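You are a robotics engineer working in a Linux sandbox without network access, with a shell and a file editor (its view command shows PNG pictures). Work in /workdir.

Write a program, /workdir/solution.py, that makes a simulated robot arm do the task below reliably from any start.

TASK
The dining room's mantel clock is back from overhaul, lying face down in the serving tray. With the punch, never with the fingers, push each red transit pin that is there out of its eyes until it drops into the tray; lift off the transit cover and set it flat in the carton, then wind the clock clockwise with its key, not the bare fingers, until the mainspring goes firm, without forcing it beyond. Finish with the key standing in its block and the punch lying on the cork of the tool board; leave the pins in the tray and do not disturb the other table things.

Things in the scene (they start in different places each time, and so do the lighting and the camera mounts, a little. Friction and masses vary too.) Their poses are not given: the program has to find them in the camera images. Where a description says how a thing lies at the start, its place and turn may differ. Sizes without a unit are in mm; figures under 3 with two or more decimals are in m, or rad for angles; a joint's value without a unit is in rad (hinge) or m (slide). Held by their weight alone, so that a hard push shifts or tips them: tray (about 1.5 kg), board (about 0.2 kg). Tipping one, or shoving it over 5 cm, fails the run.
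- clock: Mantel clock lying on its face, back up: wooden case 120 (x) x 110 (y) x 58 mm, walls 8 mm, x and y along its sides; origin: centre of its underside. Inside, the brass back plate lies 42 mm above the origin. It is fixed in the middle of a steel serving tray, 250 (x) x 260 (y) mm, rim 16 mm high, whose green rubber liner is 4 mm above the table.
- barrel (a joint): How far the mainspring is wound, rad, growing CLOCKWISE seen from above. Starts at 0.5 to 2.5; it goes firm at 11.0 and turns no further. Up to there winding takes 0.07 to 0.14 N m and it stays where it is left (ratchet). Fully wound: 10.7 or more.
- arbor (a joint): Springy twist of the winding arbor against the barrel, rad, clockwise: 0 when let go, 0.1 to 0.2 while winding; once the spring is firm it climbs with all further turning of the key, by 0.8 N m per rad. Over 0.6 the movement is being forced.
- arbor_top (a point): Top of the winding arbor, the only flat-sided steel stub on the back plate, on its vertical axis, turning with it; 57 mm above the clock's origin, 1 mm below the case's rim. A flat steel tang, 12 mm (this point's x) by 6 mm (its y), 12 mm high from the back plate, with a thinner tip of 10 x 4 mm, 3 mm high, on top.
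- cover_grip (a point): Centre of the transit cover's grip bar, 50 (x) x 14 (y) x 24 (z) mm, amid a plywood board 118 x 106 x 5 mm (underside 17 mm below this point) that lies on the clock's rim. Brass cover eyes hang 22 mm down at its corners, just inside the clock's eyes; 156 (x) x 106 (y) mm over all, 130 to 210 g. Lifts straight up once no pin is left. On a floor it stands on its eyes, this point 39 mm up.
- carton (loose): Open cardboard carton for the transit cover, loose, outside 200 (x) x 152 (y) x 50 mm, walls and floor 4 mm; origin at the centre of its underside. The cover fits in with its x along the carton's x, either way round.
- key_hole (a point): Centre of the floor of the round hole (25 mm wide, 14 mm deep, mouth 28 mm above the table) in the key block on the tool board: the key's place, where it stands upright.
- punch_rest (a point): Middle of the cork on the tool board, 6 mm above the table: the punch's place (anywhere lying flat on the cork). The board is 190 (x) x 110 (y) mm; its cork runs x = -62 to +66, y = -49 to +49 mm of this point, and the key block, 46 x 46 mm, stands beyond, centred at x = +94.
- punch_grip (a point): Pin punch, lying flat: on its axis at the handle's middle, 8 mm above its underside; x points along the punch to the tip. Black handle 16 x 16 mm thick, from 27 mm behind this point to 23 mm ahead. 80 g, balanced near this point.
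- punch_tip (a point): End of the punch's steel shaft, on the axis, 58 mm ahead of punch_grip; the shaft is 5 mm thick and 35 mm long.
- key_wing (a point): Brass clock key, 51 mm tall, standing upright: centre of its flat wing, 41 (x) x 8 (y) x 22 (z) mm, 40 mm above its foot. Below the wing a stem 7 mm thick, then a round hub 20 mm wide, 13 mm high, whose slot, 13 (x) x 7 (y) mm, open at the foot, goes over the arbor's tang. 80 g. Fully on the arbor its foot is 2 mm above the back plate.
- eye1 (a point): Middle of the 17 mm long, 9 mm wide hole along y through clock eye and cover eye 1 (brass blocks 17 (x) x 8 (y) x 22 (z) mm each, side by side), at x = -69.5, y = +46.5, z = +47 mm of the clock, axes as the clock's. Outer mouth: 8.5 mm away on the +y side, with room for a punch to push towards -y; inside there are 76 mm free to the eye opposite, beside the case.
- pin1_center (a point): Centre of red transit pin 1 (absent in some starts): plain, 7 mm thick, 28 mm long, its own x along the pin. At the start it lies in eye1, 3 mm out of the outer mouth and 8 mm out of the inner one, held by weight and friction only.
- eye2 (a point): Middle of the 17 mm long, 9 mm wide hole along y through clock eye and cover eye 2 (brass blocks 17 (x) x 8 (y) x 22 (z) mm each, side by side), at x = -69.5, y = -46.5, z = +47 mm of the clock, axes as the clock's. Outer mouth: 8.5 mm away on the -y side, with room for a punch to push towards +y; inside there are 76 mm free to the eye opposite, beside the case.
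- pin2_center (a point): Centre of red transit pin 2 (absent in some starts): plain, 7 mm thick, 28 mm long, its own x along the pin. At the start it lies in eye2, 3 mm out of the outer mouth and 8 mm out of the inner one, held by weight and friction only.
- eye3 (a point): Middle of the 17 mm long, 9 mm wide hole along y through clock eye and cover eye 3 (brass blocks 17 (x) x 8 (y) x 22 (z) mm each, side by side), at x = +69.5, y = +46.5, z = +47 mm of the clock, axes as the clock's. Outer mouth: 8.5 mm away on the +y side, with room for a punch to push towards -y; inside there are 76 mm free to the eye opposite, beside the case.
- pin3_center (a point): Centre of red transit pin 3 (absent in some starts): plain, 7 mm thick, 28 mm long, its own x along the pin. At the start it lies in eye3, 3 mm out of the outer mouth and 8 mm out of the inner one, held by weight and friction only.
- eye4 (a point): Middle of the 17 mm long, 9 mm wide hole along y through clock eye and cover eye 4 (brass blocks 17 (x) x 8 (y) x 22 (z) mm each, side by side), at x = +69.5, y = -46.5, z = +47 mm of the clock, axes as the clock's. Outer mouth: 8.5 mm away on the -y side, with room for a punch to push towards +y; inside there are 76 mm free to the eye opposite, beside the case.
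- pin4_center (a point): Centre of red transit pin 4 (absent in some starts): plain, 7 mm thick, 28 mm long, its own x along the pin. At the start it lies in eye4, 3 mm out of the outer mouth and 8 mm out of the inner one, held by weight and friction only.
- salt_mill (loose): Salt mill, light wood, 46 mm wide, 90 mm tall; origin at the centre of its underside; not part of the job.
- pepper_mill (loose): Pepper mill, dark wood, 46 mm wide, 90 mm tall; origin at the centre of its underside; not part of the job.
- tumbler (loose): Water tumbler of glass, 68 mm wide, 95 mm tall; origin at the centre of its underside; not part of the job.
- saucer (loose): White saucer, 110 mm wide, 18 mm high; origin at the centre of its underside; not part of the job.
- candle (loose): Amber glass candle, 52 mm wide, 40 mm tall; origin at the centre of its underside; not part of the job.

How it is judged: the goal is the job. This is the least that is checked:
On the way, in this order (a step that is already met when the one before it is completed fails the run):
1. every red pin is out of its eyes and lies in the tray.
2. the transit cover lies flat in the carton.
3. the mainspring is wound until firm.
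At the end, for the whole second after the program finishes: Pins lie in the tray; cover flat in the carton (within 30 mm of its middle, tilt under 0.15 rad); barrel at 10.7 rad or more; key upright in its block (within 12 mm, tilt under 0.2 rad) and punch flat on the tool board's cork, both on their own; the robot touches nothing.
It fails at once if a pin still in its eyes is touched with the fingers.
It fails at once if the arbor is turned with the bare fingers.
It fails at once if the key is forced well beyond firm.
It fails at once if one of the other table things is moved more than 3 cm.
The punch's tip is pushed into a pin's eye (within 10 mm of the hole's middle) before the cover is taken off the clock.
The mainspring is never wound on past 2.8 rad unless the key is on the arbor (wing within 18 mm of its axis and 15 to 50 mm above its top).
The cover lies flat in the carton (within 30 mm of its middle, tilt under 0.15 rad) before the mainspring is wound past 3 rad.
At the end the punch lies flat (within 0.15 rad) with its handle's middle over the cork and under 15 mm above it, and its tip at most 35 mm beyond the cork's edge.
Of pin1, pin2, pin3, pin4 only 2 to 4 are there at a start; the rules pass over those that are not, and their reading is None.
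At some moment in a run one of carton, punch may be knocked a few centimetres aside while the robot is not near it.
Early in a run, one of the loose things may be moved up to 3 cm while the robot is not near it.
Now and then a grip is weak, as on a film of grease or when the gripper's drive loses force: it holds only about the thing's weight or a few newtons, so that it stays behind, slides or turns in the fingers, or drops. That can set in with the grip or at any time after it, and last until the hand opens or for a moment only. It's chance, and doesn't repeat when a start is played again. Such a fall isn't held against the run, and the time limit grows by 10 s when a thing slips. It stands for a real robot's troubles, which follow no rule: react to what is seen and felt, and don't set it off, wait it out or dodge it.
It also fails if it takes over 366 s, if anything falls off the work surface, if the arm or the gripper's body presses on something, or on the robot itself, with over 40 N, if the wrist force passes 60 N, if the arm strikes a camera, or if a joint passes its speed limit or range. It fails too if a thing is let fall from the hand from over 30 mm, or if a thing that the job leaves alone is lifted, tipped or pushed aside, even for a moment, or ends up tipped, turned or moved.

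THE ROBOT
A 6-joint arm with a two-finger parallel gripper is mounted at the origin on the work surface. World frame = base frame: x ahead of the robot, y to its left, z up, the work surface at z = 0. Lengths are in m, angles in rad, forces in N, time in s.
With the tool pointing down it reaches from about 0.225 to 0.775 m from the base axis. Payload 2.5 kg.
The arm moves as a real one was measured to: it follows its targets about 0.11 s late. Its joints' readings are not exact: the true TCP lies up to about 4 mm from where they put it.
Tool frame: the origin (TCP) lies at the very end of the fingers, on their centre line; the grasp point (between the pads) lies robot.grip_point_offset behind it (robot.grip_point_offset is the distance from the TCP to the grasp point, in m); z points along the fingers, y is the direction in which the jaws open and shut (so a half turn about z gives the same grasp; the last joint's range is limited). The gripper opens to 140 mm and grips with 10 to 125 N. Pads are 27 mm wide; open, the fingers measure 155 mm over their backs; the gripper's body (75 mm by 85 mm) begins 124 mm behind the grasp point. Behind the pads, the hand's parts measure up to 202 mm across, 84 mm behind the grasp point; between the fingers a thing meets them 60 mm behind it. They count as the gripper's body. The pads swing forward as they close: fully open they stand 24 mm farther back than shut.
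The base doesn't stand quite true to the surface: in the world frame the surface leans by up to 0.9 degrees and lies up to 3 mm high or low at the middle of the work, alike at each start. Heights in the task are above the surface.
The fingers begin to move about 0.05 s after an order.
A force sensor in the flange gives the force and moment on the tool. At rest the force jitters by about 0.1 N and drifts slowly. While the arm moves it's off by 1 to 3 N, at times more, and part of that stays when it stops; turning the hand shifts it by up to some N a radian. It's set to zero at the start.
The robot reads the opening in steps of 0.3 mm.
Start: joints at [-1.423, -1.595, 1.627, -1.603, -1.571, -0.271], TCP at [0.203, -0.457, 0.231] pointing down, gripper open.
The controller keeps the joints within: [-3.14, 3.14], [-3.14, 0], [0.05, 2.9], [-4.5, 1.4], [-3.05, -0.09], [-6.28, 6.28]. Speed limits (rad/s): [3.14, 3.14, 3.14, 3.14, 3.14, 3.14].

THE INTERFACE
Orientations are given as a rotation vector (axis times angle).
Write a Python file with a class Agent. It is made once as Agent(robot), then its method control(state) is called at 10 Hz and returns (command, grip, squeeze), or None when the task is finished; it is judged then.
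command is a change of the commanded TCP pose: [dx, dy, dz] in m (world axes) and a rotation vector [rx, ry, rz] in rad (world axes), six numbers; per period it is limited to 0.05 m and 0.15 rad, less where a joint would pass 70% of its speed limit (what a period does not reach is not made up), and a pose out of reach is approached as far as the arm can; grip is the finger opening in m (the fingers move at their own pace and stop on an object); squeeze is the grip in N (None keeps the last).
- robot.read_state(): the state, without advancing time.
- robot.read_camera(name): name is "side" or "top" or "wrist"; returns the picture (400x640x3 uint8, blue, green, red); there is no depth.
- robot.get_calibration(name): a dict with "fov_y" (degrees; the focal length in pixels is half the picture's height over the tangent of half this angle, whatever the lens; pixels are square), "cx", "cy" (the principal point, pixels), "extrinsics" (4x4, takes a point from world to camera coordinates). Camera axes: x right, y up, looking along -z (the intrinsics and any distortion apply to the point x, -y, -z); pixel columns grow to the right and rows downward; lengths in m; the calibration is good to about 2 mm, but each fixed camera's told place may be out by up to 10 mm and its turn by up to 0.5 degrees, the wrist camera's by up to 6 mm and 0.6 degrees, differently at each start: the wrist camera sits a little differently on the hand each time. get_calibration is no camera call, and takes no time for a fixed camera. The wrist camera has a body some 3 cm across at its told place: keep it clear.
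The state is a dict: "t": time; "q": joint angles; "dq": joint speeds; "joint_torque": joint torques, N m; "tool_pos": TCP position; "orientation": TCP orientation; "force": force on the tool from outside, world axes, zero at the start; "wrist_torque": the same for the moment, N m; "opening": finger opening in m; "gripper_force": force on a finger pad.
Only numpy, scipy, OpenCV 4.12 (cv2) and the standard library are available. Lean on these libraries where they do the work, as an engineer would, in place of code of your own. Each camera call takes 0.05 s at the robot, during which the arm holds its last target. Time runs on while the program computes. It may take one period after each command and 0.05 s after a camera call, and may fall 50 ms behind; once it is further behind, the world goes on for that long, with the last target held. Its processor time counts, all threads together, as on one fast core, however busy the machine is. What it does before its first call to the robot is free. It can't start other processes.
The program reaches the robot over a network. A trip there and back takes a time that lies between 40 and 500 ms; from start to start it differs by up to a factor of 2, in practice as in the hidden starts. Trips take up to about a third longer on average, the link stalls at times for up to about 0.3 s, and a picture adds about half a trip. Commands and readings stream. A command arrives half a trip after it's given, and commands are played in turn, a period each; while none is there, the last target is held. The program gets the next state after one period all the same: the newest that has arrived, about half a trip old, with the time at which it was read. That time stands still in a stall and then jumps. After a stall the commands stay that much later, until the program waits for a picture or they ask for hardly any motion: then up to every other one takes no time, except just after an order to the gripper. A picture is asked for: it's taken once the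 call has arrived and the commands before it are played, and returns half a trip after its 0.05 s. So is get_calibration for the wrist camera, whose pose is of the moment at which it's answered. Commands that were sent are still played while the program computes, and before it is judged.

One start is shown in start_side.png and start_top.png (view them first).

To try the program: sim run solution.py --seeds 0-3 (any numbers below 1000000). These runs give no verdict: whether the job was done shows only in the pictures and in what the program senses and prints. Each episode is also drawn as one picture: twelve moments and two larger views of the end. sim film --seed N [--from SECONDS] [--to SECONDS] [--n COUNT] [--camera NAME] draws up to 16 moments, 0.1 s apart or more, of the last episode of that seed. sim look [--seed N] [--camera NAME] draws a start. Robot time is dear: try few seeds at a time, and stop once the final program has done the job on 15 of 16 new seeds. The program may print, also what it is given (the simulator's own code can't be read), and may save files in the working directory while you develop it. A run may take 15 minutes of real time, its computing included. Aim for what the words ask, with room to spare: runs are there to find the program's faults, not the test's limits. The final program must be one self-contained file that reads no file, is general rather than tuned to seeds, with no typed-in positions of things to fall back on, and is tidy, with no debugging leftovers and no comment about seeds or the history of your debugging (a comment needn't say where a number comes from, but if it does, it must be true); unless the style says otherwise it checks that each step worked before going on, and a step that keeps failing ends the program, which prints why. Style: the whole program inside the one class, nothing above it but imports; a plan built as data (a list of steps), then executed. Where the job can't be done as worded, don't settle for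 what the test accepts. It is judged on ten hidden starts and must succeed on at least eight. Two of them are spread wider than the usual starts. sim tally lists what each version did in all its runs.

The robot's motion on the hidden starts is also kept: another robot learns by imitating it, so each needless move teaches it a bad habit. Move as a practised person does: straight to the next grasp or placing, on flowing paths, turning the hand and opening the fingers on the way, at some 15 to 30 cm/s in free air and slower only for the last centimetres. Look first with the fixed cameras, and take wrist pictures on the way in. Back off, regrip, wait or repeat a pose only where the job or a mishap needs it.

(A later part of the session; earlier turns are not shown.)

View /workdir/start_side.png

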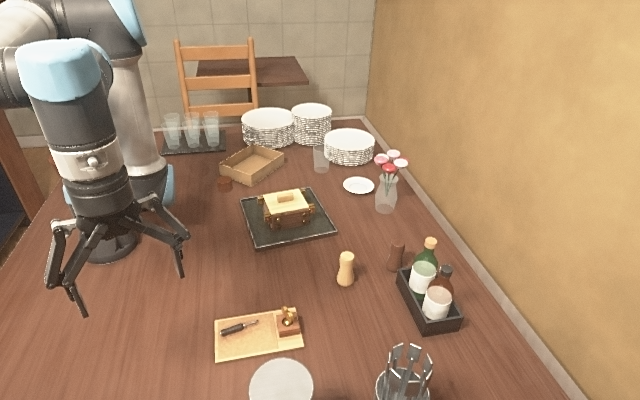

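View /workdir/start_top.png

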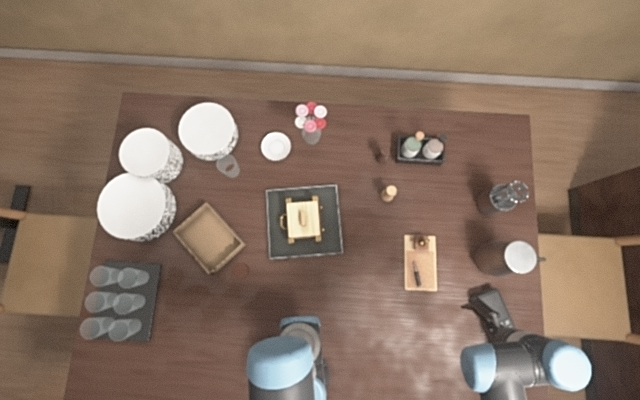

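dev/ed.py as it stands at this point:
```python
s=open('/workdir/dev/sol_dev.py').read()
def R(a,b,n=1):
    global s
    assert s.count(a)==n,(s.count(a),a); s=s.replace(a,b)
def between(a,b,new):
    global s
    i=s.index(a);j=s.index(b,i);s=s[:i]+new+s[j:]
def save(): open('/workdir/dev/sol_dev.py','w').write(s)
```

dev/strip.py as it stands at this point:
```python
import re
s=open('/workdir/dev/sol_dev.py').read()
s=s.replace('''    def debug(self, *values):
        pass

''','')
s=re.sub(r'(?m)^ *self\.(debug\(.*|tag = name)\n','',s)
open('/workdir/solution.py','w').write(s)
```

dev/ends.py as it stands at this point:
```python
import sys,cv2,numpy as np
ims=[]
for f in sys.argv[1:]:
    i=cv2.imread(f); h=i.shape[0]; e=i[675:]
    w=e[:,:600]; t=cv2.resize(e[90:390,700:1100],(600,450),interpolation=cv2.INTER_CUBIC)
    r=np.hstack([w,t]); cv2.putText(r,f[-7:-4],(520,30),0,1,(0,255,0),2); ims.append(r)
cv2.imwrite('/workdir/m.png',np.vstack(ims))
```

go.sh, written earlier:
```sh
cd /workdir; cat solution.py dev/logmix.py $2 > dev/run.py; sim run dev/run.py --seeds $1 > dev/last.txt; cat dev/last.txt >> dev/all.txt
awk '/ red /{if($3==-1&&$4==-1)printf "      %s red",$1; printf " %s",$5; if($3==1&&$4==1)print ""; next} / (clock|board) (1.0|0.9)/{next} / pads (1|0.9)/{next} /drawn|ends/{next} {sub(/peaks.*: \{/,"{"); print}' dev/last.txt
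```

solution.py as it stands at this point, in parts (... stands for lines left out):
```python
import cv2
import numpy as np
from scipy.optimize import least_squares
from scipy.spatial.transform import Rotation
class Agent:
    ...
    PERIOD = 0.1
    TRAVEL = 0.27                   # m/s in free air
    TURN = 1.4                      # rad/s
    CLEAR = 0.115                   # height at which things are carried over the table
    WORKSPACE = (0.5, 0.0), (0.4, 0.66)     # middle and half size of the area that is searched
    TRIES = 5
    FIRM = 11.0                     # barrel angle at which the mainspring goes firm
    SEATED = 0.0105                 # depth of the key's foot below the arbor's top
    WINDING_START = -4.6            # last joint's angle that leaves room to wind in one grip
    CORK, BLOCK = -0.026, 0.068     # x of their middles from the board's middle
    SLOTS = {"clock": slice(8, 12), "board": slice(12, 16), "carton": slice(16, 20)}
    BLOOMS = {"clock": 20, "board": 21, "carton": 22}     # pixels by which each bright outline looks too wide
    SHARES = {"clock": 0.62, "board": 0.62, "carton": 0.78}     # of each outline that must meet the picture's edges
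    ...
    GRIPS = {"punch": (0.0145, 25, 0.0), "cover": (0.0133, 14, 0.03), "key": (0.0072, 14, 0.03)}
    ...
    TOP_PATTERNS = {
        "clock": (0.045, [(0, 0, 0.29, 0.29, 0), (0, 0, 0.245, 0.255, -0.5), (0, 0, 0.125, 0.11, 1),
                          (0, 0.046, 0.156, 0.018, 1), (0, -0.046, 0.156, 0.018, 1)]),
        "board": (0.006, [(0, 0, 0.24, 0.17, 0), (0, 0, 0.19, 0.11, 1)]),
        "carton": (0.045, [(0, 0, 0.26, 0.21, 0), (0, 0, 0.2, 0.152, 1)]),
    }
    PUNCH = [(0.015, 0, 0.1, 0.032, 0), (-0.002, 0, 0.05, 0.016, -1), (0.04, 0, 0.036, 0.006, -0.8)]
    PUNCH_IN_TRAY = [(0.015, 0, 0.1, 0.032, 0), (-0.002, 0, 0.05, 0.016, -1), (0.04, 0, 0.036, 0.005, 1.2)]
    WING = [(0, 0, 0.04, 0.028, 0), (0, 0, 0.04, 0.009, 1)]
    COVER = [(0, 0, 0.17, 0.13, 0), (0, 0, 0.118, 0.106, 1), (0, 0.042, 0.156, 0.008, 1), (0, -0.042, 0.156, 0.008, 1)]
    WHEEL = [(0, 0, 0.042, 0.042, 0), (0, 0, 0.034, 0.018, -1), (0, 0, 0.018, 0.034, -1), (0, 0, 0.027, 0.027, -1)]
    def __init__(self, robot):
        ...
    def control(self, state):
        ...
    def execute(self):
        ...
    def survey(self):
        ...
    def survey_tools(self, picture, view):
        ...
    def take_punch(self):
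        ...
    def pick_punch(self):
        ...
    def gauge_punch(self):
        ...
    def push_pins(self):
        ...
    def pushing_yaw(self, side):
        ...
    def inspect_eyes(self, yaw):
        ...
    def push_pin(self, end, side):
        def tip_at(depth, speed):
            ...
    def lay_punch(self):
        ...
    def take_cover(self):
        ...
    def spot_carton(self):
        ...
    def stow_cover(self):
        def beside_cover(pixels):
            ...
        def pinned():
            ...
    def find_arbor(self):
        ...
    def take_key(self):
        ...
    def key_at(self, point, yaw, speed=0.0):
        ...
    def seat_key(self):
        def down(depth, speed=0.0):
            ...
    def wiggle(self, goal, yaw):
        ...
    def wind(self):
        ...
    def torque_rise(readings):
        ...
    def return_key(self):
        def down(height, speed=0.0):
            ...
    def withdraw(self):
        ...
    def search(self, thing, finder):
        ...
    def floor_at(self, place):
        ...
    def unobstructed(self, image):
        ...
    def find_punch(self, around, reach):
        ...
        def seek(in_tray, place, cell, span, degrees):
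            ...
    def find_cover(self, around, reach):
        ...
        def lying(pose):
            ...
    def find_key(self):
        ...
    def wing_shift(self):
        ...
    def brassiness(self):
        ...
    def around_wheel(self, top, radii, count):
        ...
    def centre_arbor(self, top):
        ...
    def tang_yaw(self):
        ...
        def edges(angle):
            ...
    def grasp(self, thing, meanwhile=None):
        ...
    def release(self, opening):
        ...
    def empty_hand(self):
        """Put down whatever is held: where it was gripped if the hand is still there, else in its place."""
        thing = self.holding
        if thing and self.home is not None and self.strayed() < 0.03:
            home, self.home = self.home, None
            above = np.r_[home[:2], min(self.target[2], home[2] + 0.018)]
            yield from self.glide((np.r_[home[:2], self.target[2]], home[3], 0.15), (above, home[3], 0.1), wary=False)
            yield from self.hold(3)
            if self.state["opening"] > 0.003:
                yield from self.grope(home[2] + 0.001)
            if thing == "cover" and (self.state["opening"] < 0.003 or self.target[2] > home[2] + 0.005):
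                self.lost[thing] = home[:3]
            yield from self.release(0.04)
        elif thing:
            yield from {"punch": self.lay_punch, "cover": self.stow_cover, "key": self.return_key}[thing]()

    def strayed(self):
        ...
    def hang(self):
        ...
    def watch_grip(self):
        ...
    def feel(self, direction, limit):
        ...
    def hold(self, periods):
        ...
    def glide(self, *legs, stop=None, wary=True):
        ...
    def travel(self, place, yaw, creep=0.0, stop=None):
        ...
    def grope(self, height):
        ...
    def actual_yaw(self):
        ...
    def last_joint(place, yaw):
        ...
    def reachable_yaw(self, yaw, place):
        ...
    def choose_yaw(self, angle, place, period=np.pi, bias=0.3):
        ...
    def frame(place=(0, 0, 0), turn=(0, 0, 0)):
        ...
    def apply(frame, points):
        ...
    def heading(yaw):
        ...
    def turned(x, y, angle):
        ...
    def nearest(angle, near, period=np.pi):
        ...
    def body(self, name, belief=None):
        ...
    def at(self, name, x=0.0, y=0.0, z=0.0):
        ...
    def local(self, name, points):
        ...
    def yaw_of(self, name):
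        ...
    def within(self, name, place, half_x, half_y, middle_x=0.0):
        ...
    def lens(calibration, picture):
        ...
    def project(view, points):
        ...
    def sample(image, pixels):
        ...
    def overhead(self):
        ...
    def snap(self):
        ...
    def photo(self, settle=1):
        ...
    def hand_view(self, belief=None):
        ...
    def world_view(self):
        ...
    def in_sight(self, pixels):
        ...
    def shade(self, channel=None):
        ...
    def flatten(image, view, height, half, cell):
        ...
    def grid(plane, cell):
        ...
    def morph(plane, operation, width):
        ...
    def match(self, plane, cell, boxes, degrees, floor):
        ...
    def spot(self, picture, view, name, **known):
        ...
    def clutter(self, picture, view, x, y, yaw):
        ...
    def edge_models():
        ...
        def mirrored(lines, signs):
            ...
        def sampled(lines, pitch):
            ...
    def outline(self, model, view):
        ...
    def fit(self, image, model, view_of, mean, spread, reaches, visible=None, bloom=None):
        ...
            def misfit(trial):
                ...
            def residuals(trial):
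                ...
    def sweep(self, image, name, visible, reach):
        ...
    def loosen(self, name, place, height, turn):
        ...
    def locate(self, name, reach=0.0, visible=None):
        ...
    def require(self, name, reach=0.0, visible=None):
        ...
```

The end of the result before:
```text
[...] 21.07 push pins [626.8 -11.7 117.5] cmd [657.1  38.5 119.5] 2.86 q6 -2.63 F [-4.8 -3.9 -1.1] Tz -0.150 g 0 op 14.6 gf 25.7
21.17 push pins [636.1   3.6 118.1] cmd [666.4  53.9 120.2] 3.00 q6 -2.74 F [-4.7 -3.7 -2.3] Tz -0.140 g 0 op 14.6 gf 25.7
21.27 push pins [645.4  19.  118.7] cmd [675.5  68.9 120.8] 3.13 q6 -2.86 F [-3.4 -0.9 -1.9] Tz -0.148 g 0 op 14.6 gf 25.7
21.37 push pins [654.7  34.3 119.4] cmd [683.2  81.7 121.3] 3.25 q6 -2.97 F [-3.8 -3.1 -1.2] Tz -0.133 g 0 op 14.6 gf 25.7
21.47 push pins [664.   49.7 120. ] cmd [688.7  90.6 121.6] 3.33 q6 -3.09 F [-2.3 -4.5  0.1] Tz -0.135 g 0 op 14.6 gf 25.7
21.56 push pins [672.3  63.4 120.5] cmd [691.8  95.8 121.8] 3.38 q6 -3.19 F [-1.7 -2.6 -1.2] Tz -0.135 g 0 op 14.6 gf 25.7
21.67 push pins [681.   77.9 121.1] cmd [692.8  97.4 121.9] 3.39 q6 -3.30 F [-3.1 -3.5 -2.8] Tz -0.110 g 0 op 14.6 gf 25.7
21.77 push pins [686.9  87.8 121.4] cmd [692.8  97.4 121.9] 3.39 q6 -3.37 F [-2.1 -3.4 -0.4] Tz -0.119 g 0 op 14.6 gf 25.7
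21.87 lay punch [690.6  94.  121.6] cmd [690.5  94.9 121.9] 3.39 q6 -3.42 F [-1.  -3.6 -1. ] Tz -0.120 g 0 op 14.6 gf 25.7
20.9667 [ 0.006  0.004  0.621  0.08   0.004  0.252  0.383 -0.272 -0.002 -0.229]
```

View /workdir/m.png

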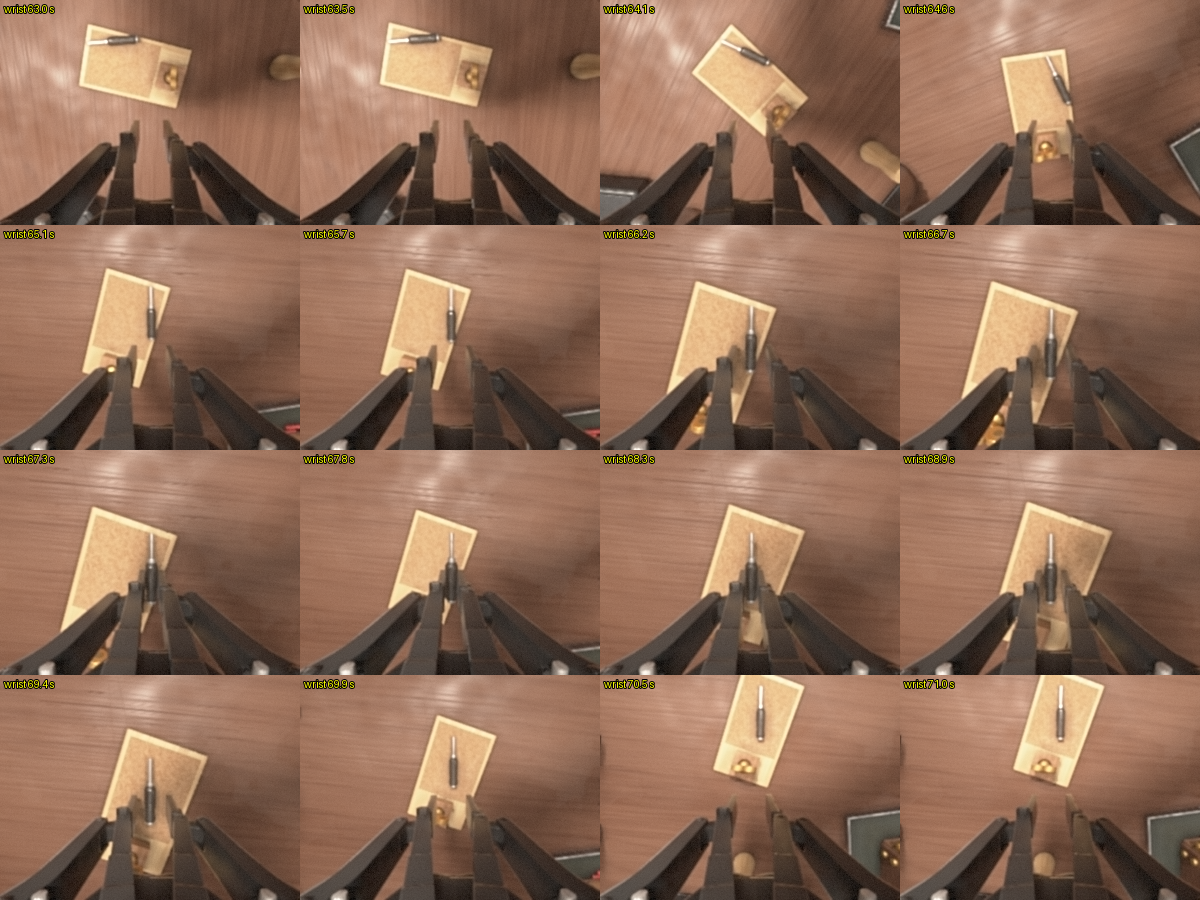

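```bash
cd /workdir/dev; python3 - <<'E'
from ed import *
R('"punch": (0.0145, 25, 0.0)','"punch": (0.015, 17, 0.0)')
R("0.0095 - self.tip_height","0.0105 - self.tip_height")
save()
E
cd ..; python3 dev/strip.py; md5sum solution.py; sim run solution.py --seeds 160-163 | tee -a dev/final.txt | grep -v drawn; python3 dev/ends.py $(ls -t pics/film_*_1??.png | head -4 | sort)
```

View /workdir/m.png

```text
a3b5c5c7a6729b1d1577ada3e0d1bd6a  solution.py
seed 160: ran (60.77 s, 0.39 s of it while the program computed)
  peaks (forces smoothed over 0.04 s; joint_speed as a share of its limit): {'wrist_N': 3.49, 'joint_speed': 0.44}
  printed:
    51.6 s: the mainspring went firm; the torque rose by 0.07 N m.
    The clock is wound and the tools are back in their places.
seed 161: ran (65.76 s, 0.59 s of it while the program computed)
  peaks (forces smoothed over 0.04 s; joint_speed as a share of its limit): {'wrist_N': 2.7, 'joint_speed': 0.44}
  printed:
    57.1 s: the mainspring went firm; the torque rose by 0.07 N m.
    The clock is wound and the tools are back in their places.
seed 162: ran (58.77 s, 0.6 s of it while the program computed)
  peaks (forces smoothed over 0.04 s; joint_speed as a share of its limit): {'wrist_N': 5.24, 'joint_speed': 0.44}
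  printed:
    50.4 s: the mainspring went firm; the torque rose by 0.08 N m.
    The clock is wound and the tools are back in their places.
seed 163: ran (73.04 s, 0.68 s of it while the program computed)
  peaks (forces smoothed over 0.04 s; joint_speed as a share of its limit): {'wrist_N': 12.92, 'joint_speed': 0.51}
  printed:
    59.8 s, wind: the wrist is at the end of its turn
    64.2 s: the mainspring went firm; the torque rose by 0.08 N m.
    The clock is wound and the tools are back in their places.
4 run
```

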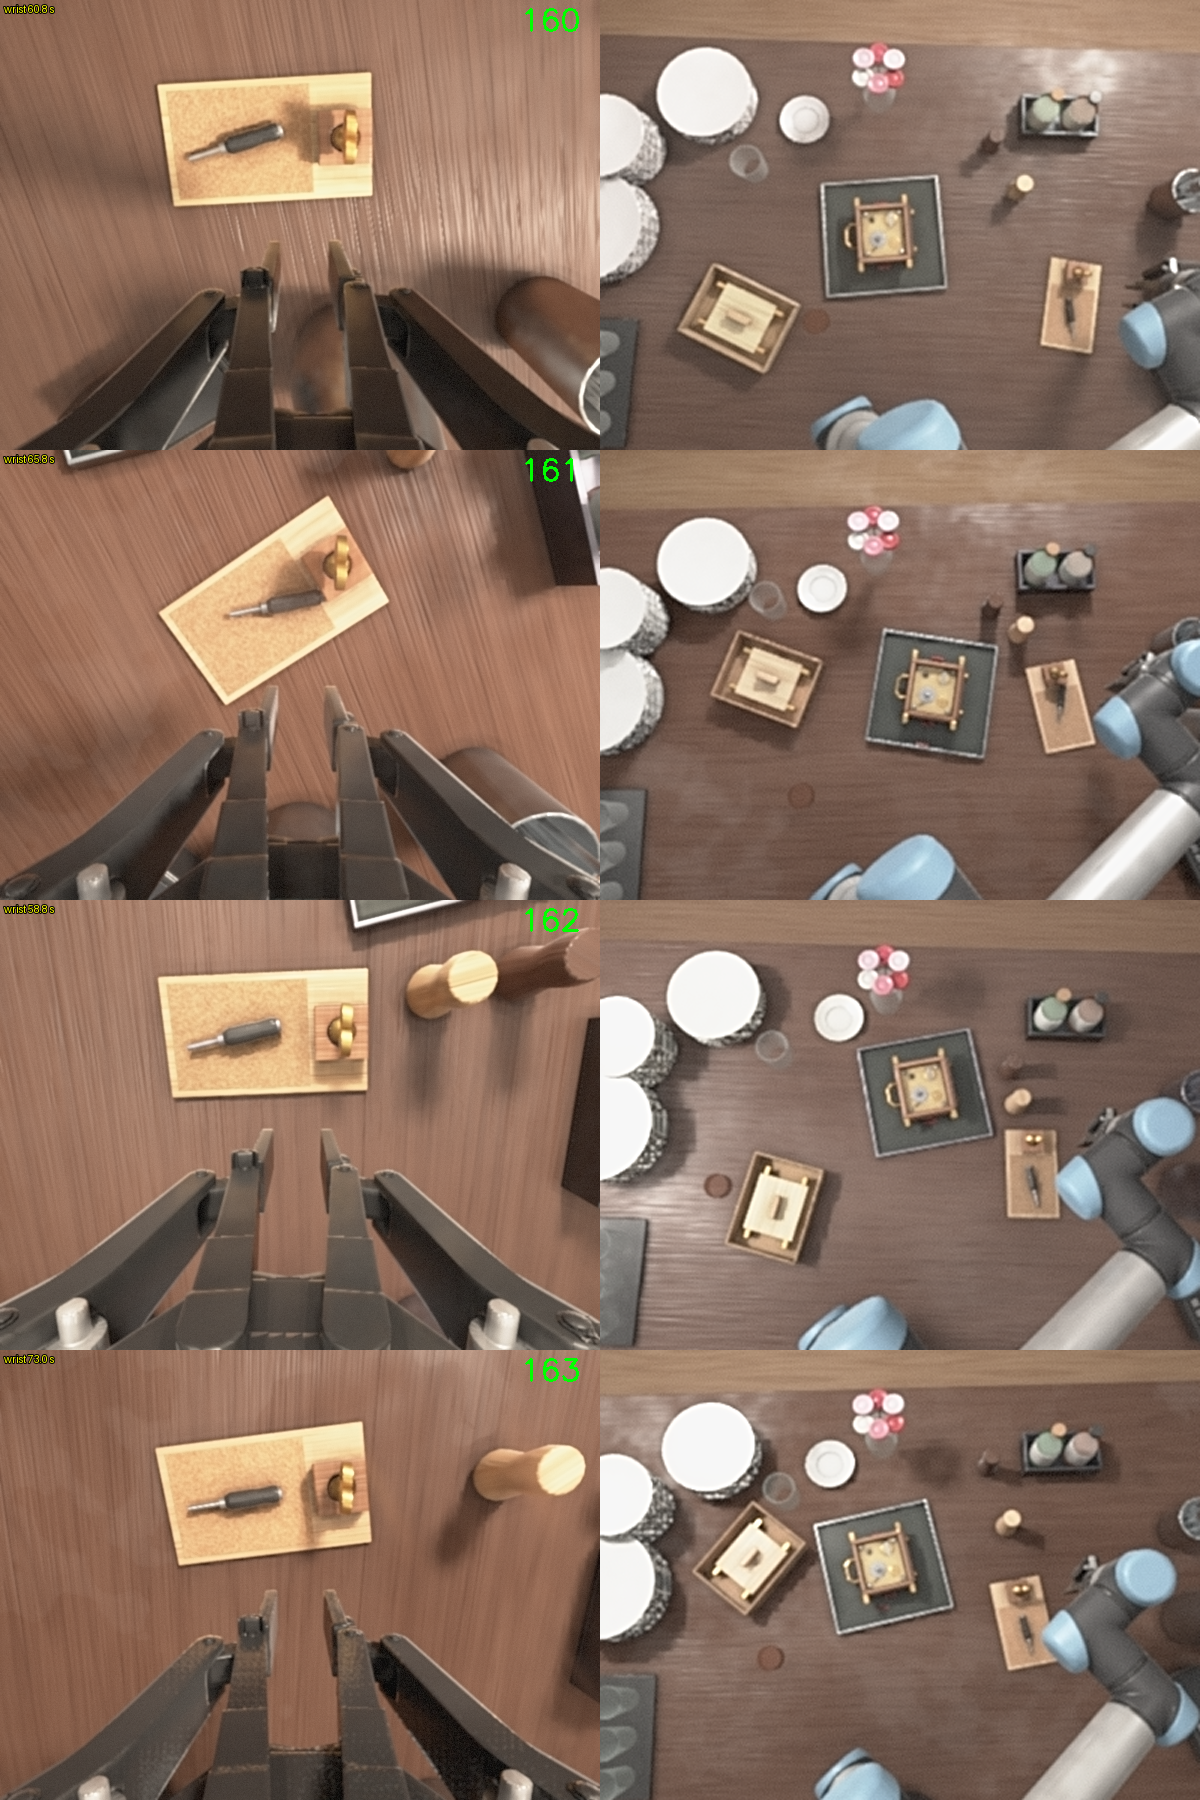

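```bash
cd /workdir; sim run solution.py --seeds 164-167 | tee -a dev/final.txt | grep -v drawn; python3 dev/ends.py $(ls -t pics/film_*_1??.png | head -4 | sort)
```

View /workdir/m.png

```text
seed 164: ran (65.28 s, 0.53 s of it while the program computed)
  peaks (forces smoothed over 0.04 s; joint_speed as a share of its limit): {'wrist_N': 4.71, 'joint_speed': 0.44}
  printed:
    56.7 s: the mainspring went firm; the torque rose by 0.08 N m.
    The clock is wound and the tools are back in their places.
seed 165: ran (70.08 s, 0.69 s of it while the program computed)
  peaks (forces smoothed over 0.04 s; joint_speed as a share of its limit): {'wrist_N': 3.2, 'joint_speed': 0.44}
  printed:
    54.2 s: the mainspring went firm; the torque rose by 0.08 N m.
    61.3 s, withdraw: the punch is off the cork
    The clock is wound and the tools are back in their places.
seed 166: ran (69.65 s, 0.54 s of it while the program computed)
  peaks (forces smoothed over 0.04 s; joint_speed as a share of its limit): {'wrist_N': 3.81, 'joint_speed': 0.44}
  printed:
    60.7 s: the mainspring went firm; the torque rose by 0.08 N m.
    The clock is wound and the tools are back in their places.
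seed 167: ran (71.84 s, 0.57 s of it while the program computed)
  peaks (forces smoothed over 0.04 s; joint_speed as a share of its limit): {'wrist_N': 3.51, 'joint_speed': 0.56}
  printed:
    42.5 s, seat key: the grip on the key is weak
    63.5 s: the mainspring went firm; the torque rose by 0.07 N m.
    The clock is wound and the tools are back in their places.
4 run
```

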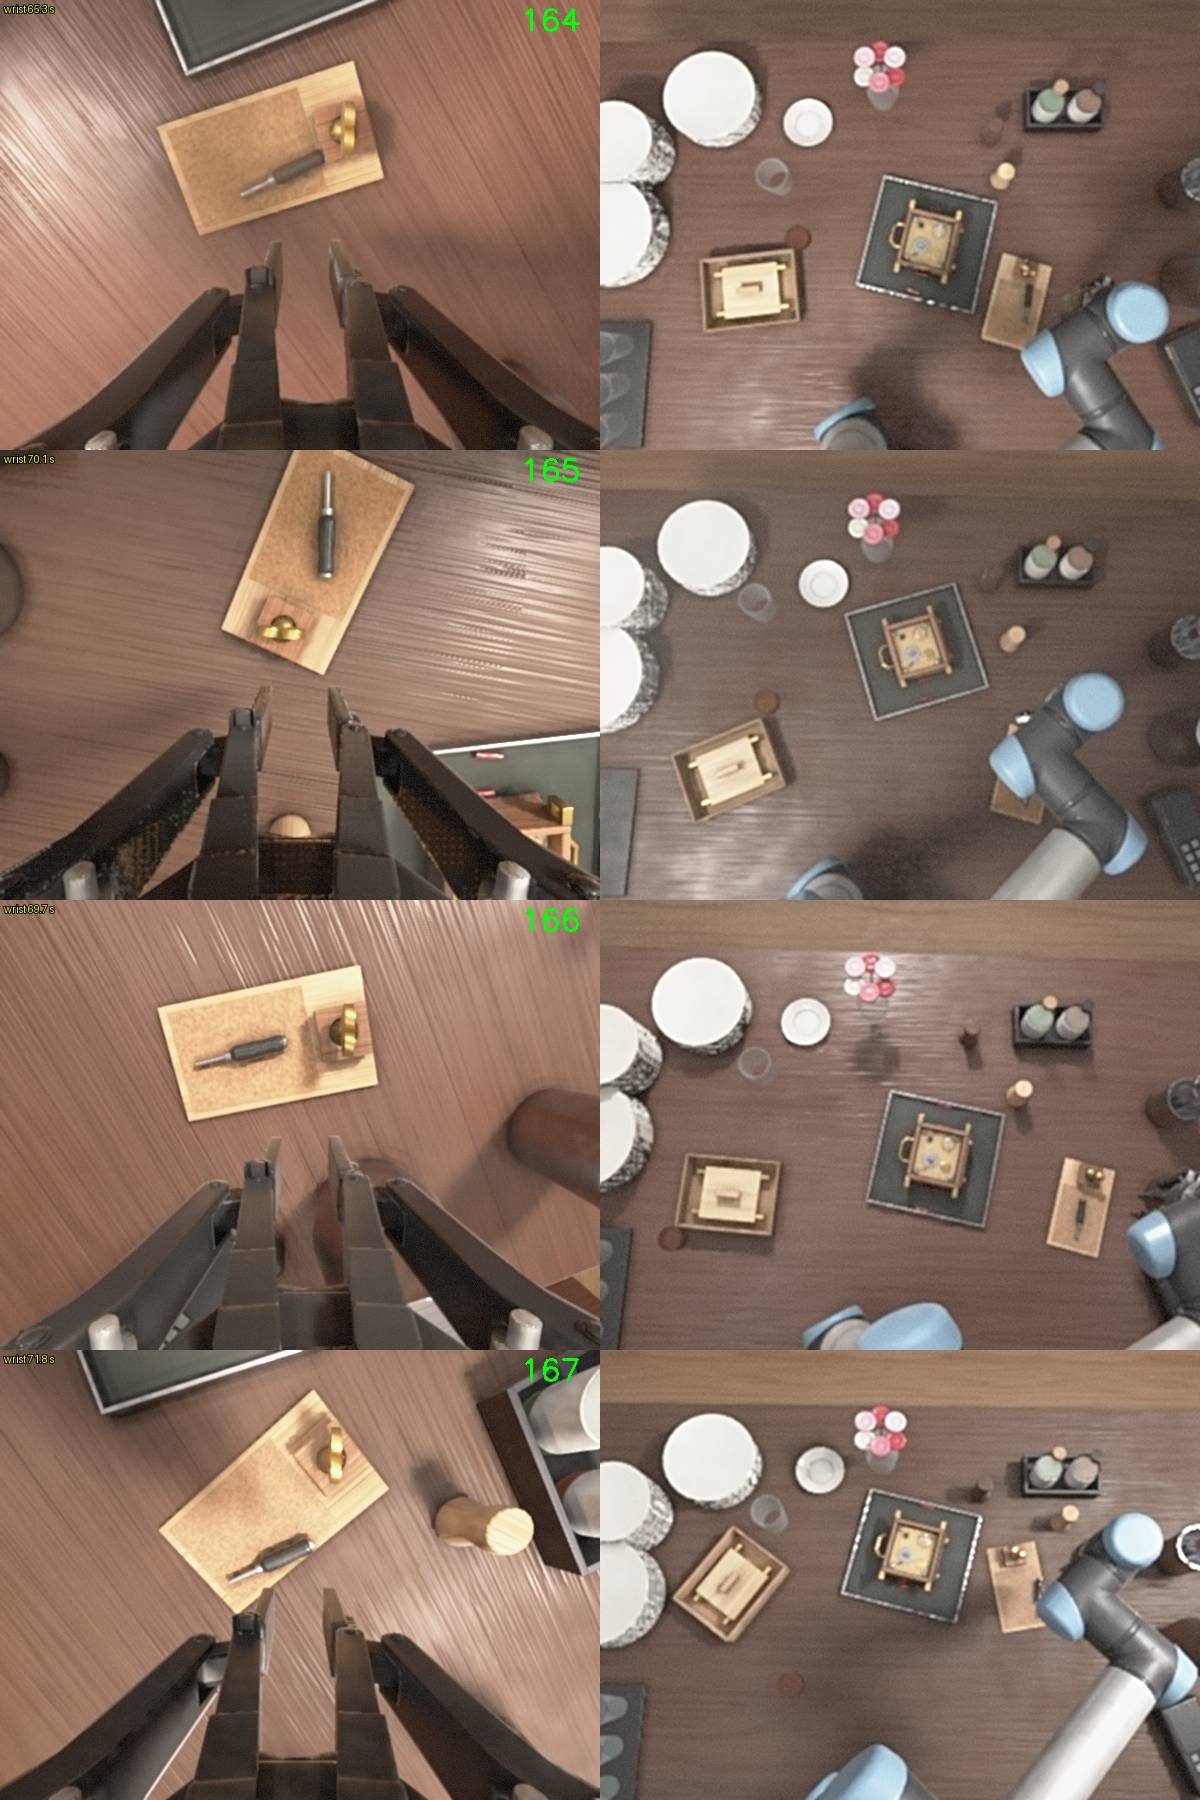

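```bash
cd /workdir; sim run solution.py --seeds 168-171 | tee -a dev/final.txt | grep -v drawn; python3 dev/ends.py $(ls -t pics/film_*_1??.png | head -4 | sort)
```

View /workdir/m.png

```text
seed 168: ran (66.68 s, 0.55 s of it while the program computed)
  peaks (forces smoothed over 0.04 s; joint_speed as a share of its limit): {'wrist_N': 4.23, 'joint_speed': 0.45}
  printed:
    57.6 s: the mainspring went firm; the torque rose by 0.09 N m.
    The clock is wound and the tools are back in their places.
seed 169: ran (64.64 s, 0.47 s of it while the program computed)
  peaks (forces smoothed over 0.04 s; joint_speed as a share of its limit): {'wrist_N': 2.73, 'joint_speed': 0.44}
  printed:
    55.6 s: the mainspring went firm; the torque rose by 0.07 N m.
    The clock is wound and the tools are back in their places.
seed 170: ran (59.26 s, 0.62 s of it while the program computed)
  peaks (forces smoothed over 0.04 s; joint_speed as a share of its limit): {'wrist_N': 2.86, 'joint_speed': 0.52}
  printed:
    50.4 s: the mainspring went firm; the torque rose by 0.07 N m.
    The clock is wound and the tools are back in their places.
seed 171: ran (45.4 s, 0.36 s of it while the program computed)
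  peaks (forces smoothed over 0.04 s; joint_speed as a share of its limit): {'wrist_N': 14.43, 'joint_speed': 0.47}
  printed:
    36.1 s, seat key: the grip on the key is weak
    40.6 s, take key: the key is not standing in its block
    41.5 s, take key: the key is not standing in its block
    42.3 s, take key: the key is not standing in its block
    43.2 s, take key: the key is not standing in its block
    44.0 s, take key: the key is not standing in its block
    Giving up: 'take key' keeps failing.
4 run
```

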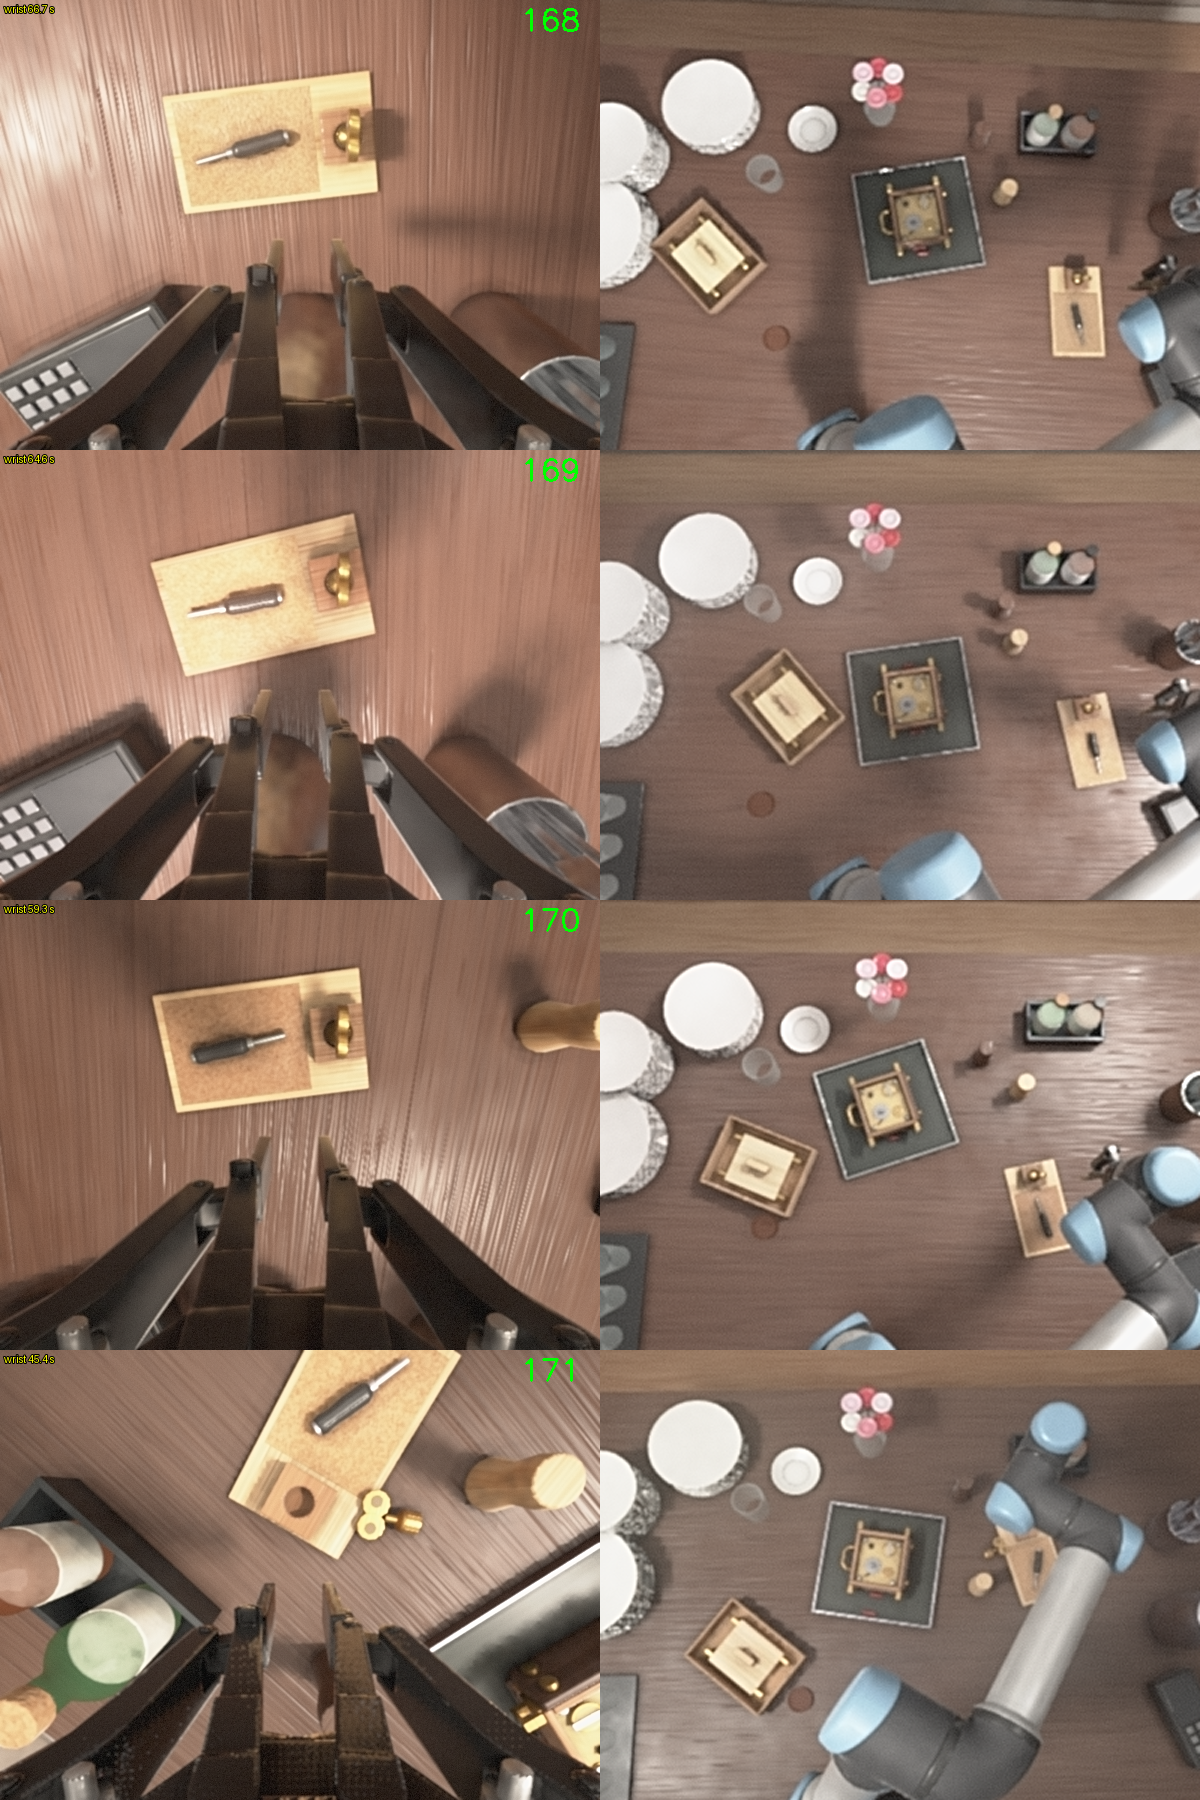

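```bash
cd /workdir; sim film --seed 171 --from 35.2 --to 38.2 --n 16 --camera wrist; cp $(ls -t pics/part_*_171.png | head -1) m2.png; sim film --seed 171 --from 35.2 --to 38.2 --n 16 --camera side; python3 - <<'E'
import cv2,numpy as np,glob,os
i=cv2.imread(max(glob.glob('pics/part_*_171.png'),key=os.path.getmtime))
t=[cv2.resize(i[r*225+90:r*225+190,c*300+110:c*300+210],(300,300),interpolation=cv2.INTER_CUBIC) for r in range(4) for c in range(4)]
cv2.imwrite('m.png',np.vstack([np.hstack(t[k:k+4]) for k in range(0,16,4)]))
E
```

View /workdir/m2.png

View /workdir/m.png

```text
picture: /workdir/pics/part_12_171.png
picture: /workdir/pics/part_13_171.png
```

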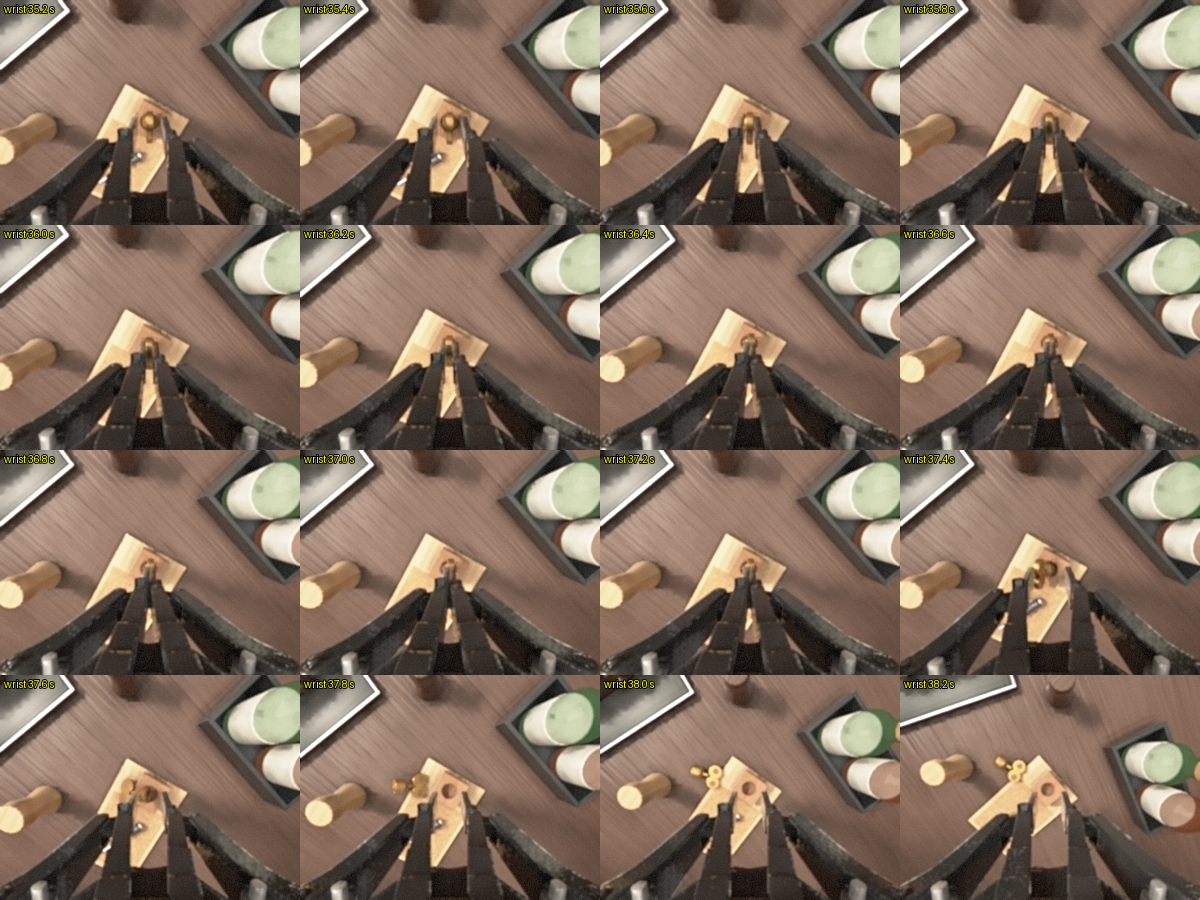

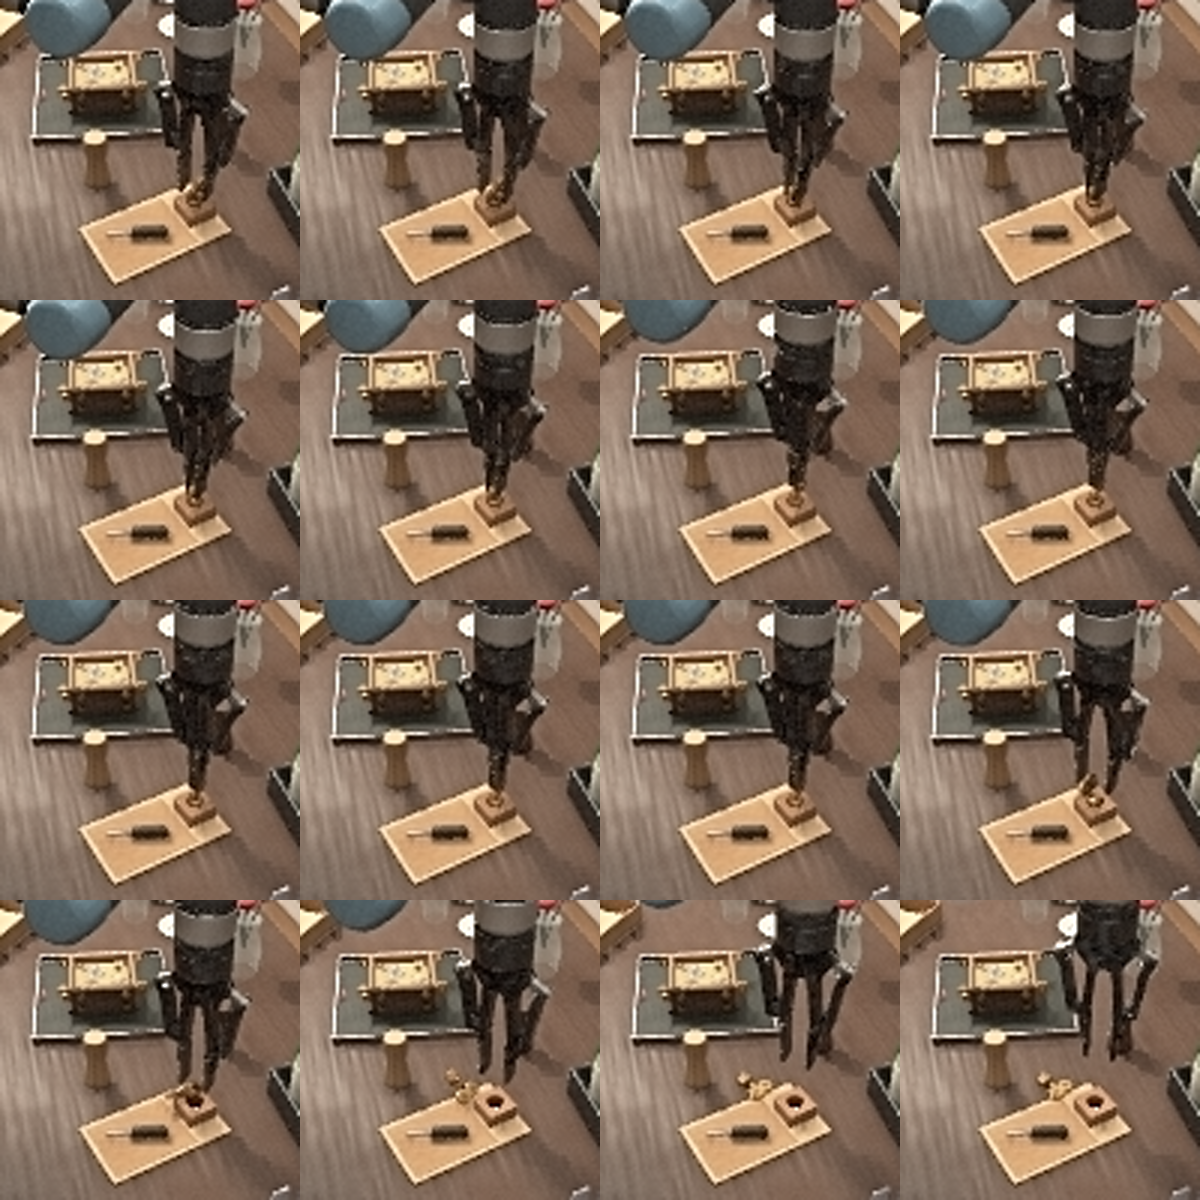

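```bash
cd /workdir/dev; python3 - <<'E'
from ed import *
between('''            above = np.r_[home[:2], min(''','''            if thing == "cover" and (self.state''','''            clear = home[2] + 0.027     # fingers that have slid off and shut pass over the thing at this height
            legs = [(np.r_[home[:2], z], home[3], 0.12) for z in (self.target[2], min(self.target[2], clear))]
            yield from self.glide(*legs, wary=False)
            yield from self.hold(3)
            if self.state["opening"] > 0.003:
                yield from self.grope(home[2] + 0.001)
            if self.state["opening"] < 0.003:
                yield from self.glide((np.r_[home[:2], clear + 0.006], home[3], 0.1), wary=False)
''')
R('''thing == "cover" and (self.state["opening"] < 0.003 or self.target[2] > home[2] + 0.005):''','''thing == "cover" and self.target[2] > home[2] + 0.005:''')
save()
E
sed -n '/def empty_hand/,/def strayed/p' sol_dev.py
cat > stay.py <<'E'

class Agent(Agent):
    def take_punch(self):
        yield from self.travel(self.at('board',0,0,0.13)-0.074*self.heading(self.target[3]),self.target[3]); yield from self.photo(); self.require('board',0.03)
        for rise in (0.019,0.022,0.025,0.04):
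            yield from self.take_key(); home=self.target; print('gripped',rise,self.state['t'],self.state['opening'])
            self.grip=0.010
            yield from self.glide((home[:3]+(0,0,rise),home[3],0.06),wary=False); yield from self.hold(2)
            self.grip=0.0
        yield from self.take_key(); print('gripped',self.state['opening'])
        self.done|={n for n,_ in self.plan}
E
cd ..; bash dev/go.sh 171,3 dev/stay.py | cut -c1-140
```

```text
    def empty_hand(self):
        """Put down whatever is held: where it was gripped if the hand is still there, else in its place."""
        thing = self.holding
        if thing and self.home is not None and self.strayed() < 0.03:
            home, self.home = self.home, None
            clear = home[2] + 0.027     # fingers that have slid off and shut pass over the thing at this height
            legs = [(np.r_[home[:2], z], home[3], 0.12) for z in (self.target[2], min(self.target[2], clear))]
            yield from self.glide(*legs, wary=False)
            yield from self.hold(3)
            if self.state["opening"] > 0.003:
                yield from self.grope(home[2] + 0.001)
            if self.state["opening"] < 0.003:
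                yield from self.glide((np.r_[home[:2], clear + 0.006], home[3], 0.1), wary=False)
            if thing == "cover" and self.target[2] > home[2] + 0.005:
                self.lost[thing] = home[:3]
            yield from self.release(0.04)
        elif thing:
            yield from {"punch": self.lay_punch, "cover": self.stow_cover, "key": self.return_key}[thing]()

    def strayed(self):
seed 171: ran (37.22 s, 0.17 s of it while the program computed)
  {'wrist_N': 1.48, 'joint_speed': 0.47}
  printed:
    /workdir/data/r_4362146072.pkl
      6.0 key 1.711 0.0 30.0
    gripped 0.019 8.075 0.007119
      16.9 key 1.688 0.0 30.0
    gripped 0.022 18.6167 0.007119
      22.6 key 1.66 0.0 30.0
    gripped 0.025 24.175 0.007119
      28.2 key 1.687 0.0 30.0
    gripped 0.04 29.8667 0.007119
      34.2 key 1.711 0.001 30.0
    gripped 0.007119
    The clock is wound and the tools are back in their places.
seed 3: ran (34.88 s, 0.18 s of it while the program computed)
  {'wrist_N': 1.26, 'joint_speed': 0.44}
  printed:
    /workdir/data/r_4362137868.pkl
      5.3 key 1.717 0.0 33.0
    gripped 0.019 7.025 0.007119
      14.2 key 1.784 0.0 33.0
    gripped 0.022 15.8583 0.007119
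      19.9 key 1.739 0.0 33.0
    gripped 0.025 21.6 0.007119
      25.6 key 1.788 0.0 33.0
    gripped 0.04 27.35 0.007119
      31.7 key 1.734 0.0 33.0
    gripped 0.007119
    The clock is wound and the tools are back in their places.
2 run
```

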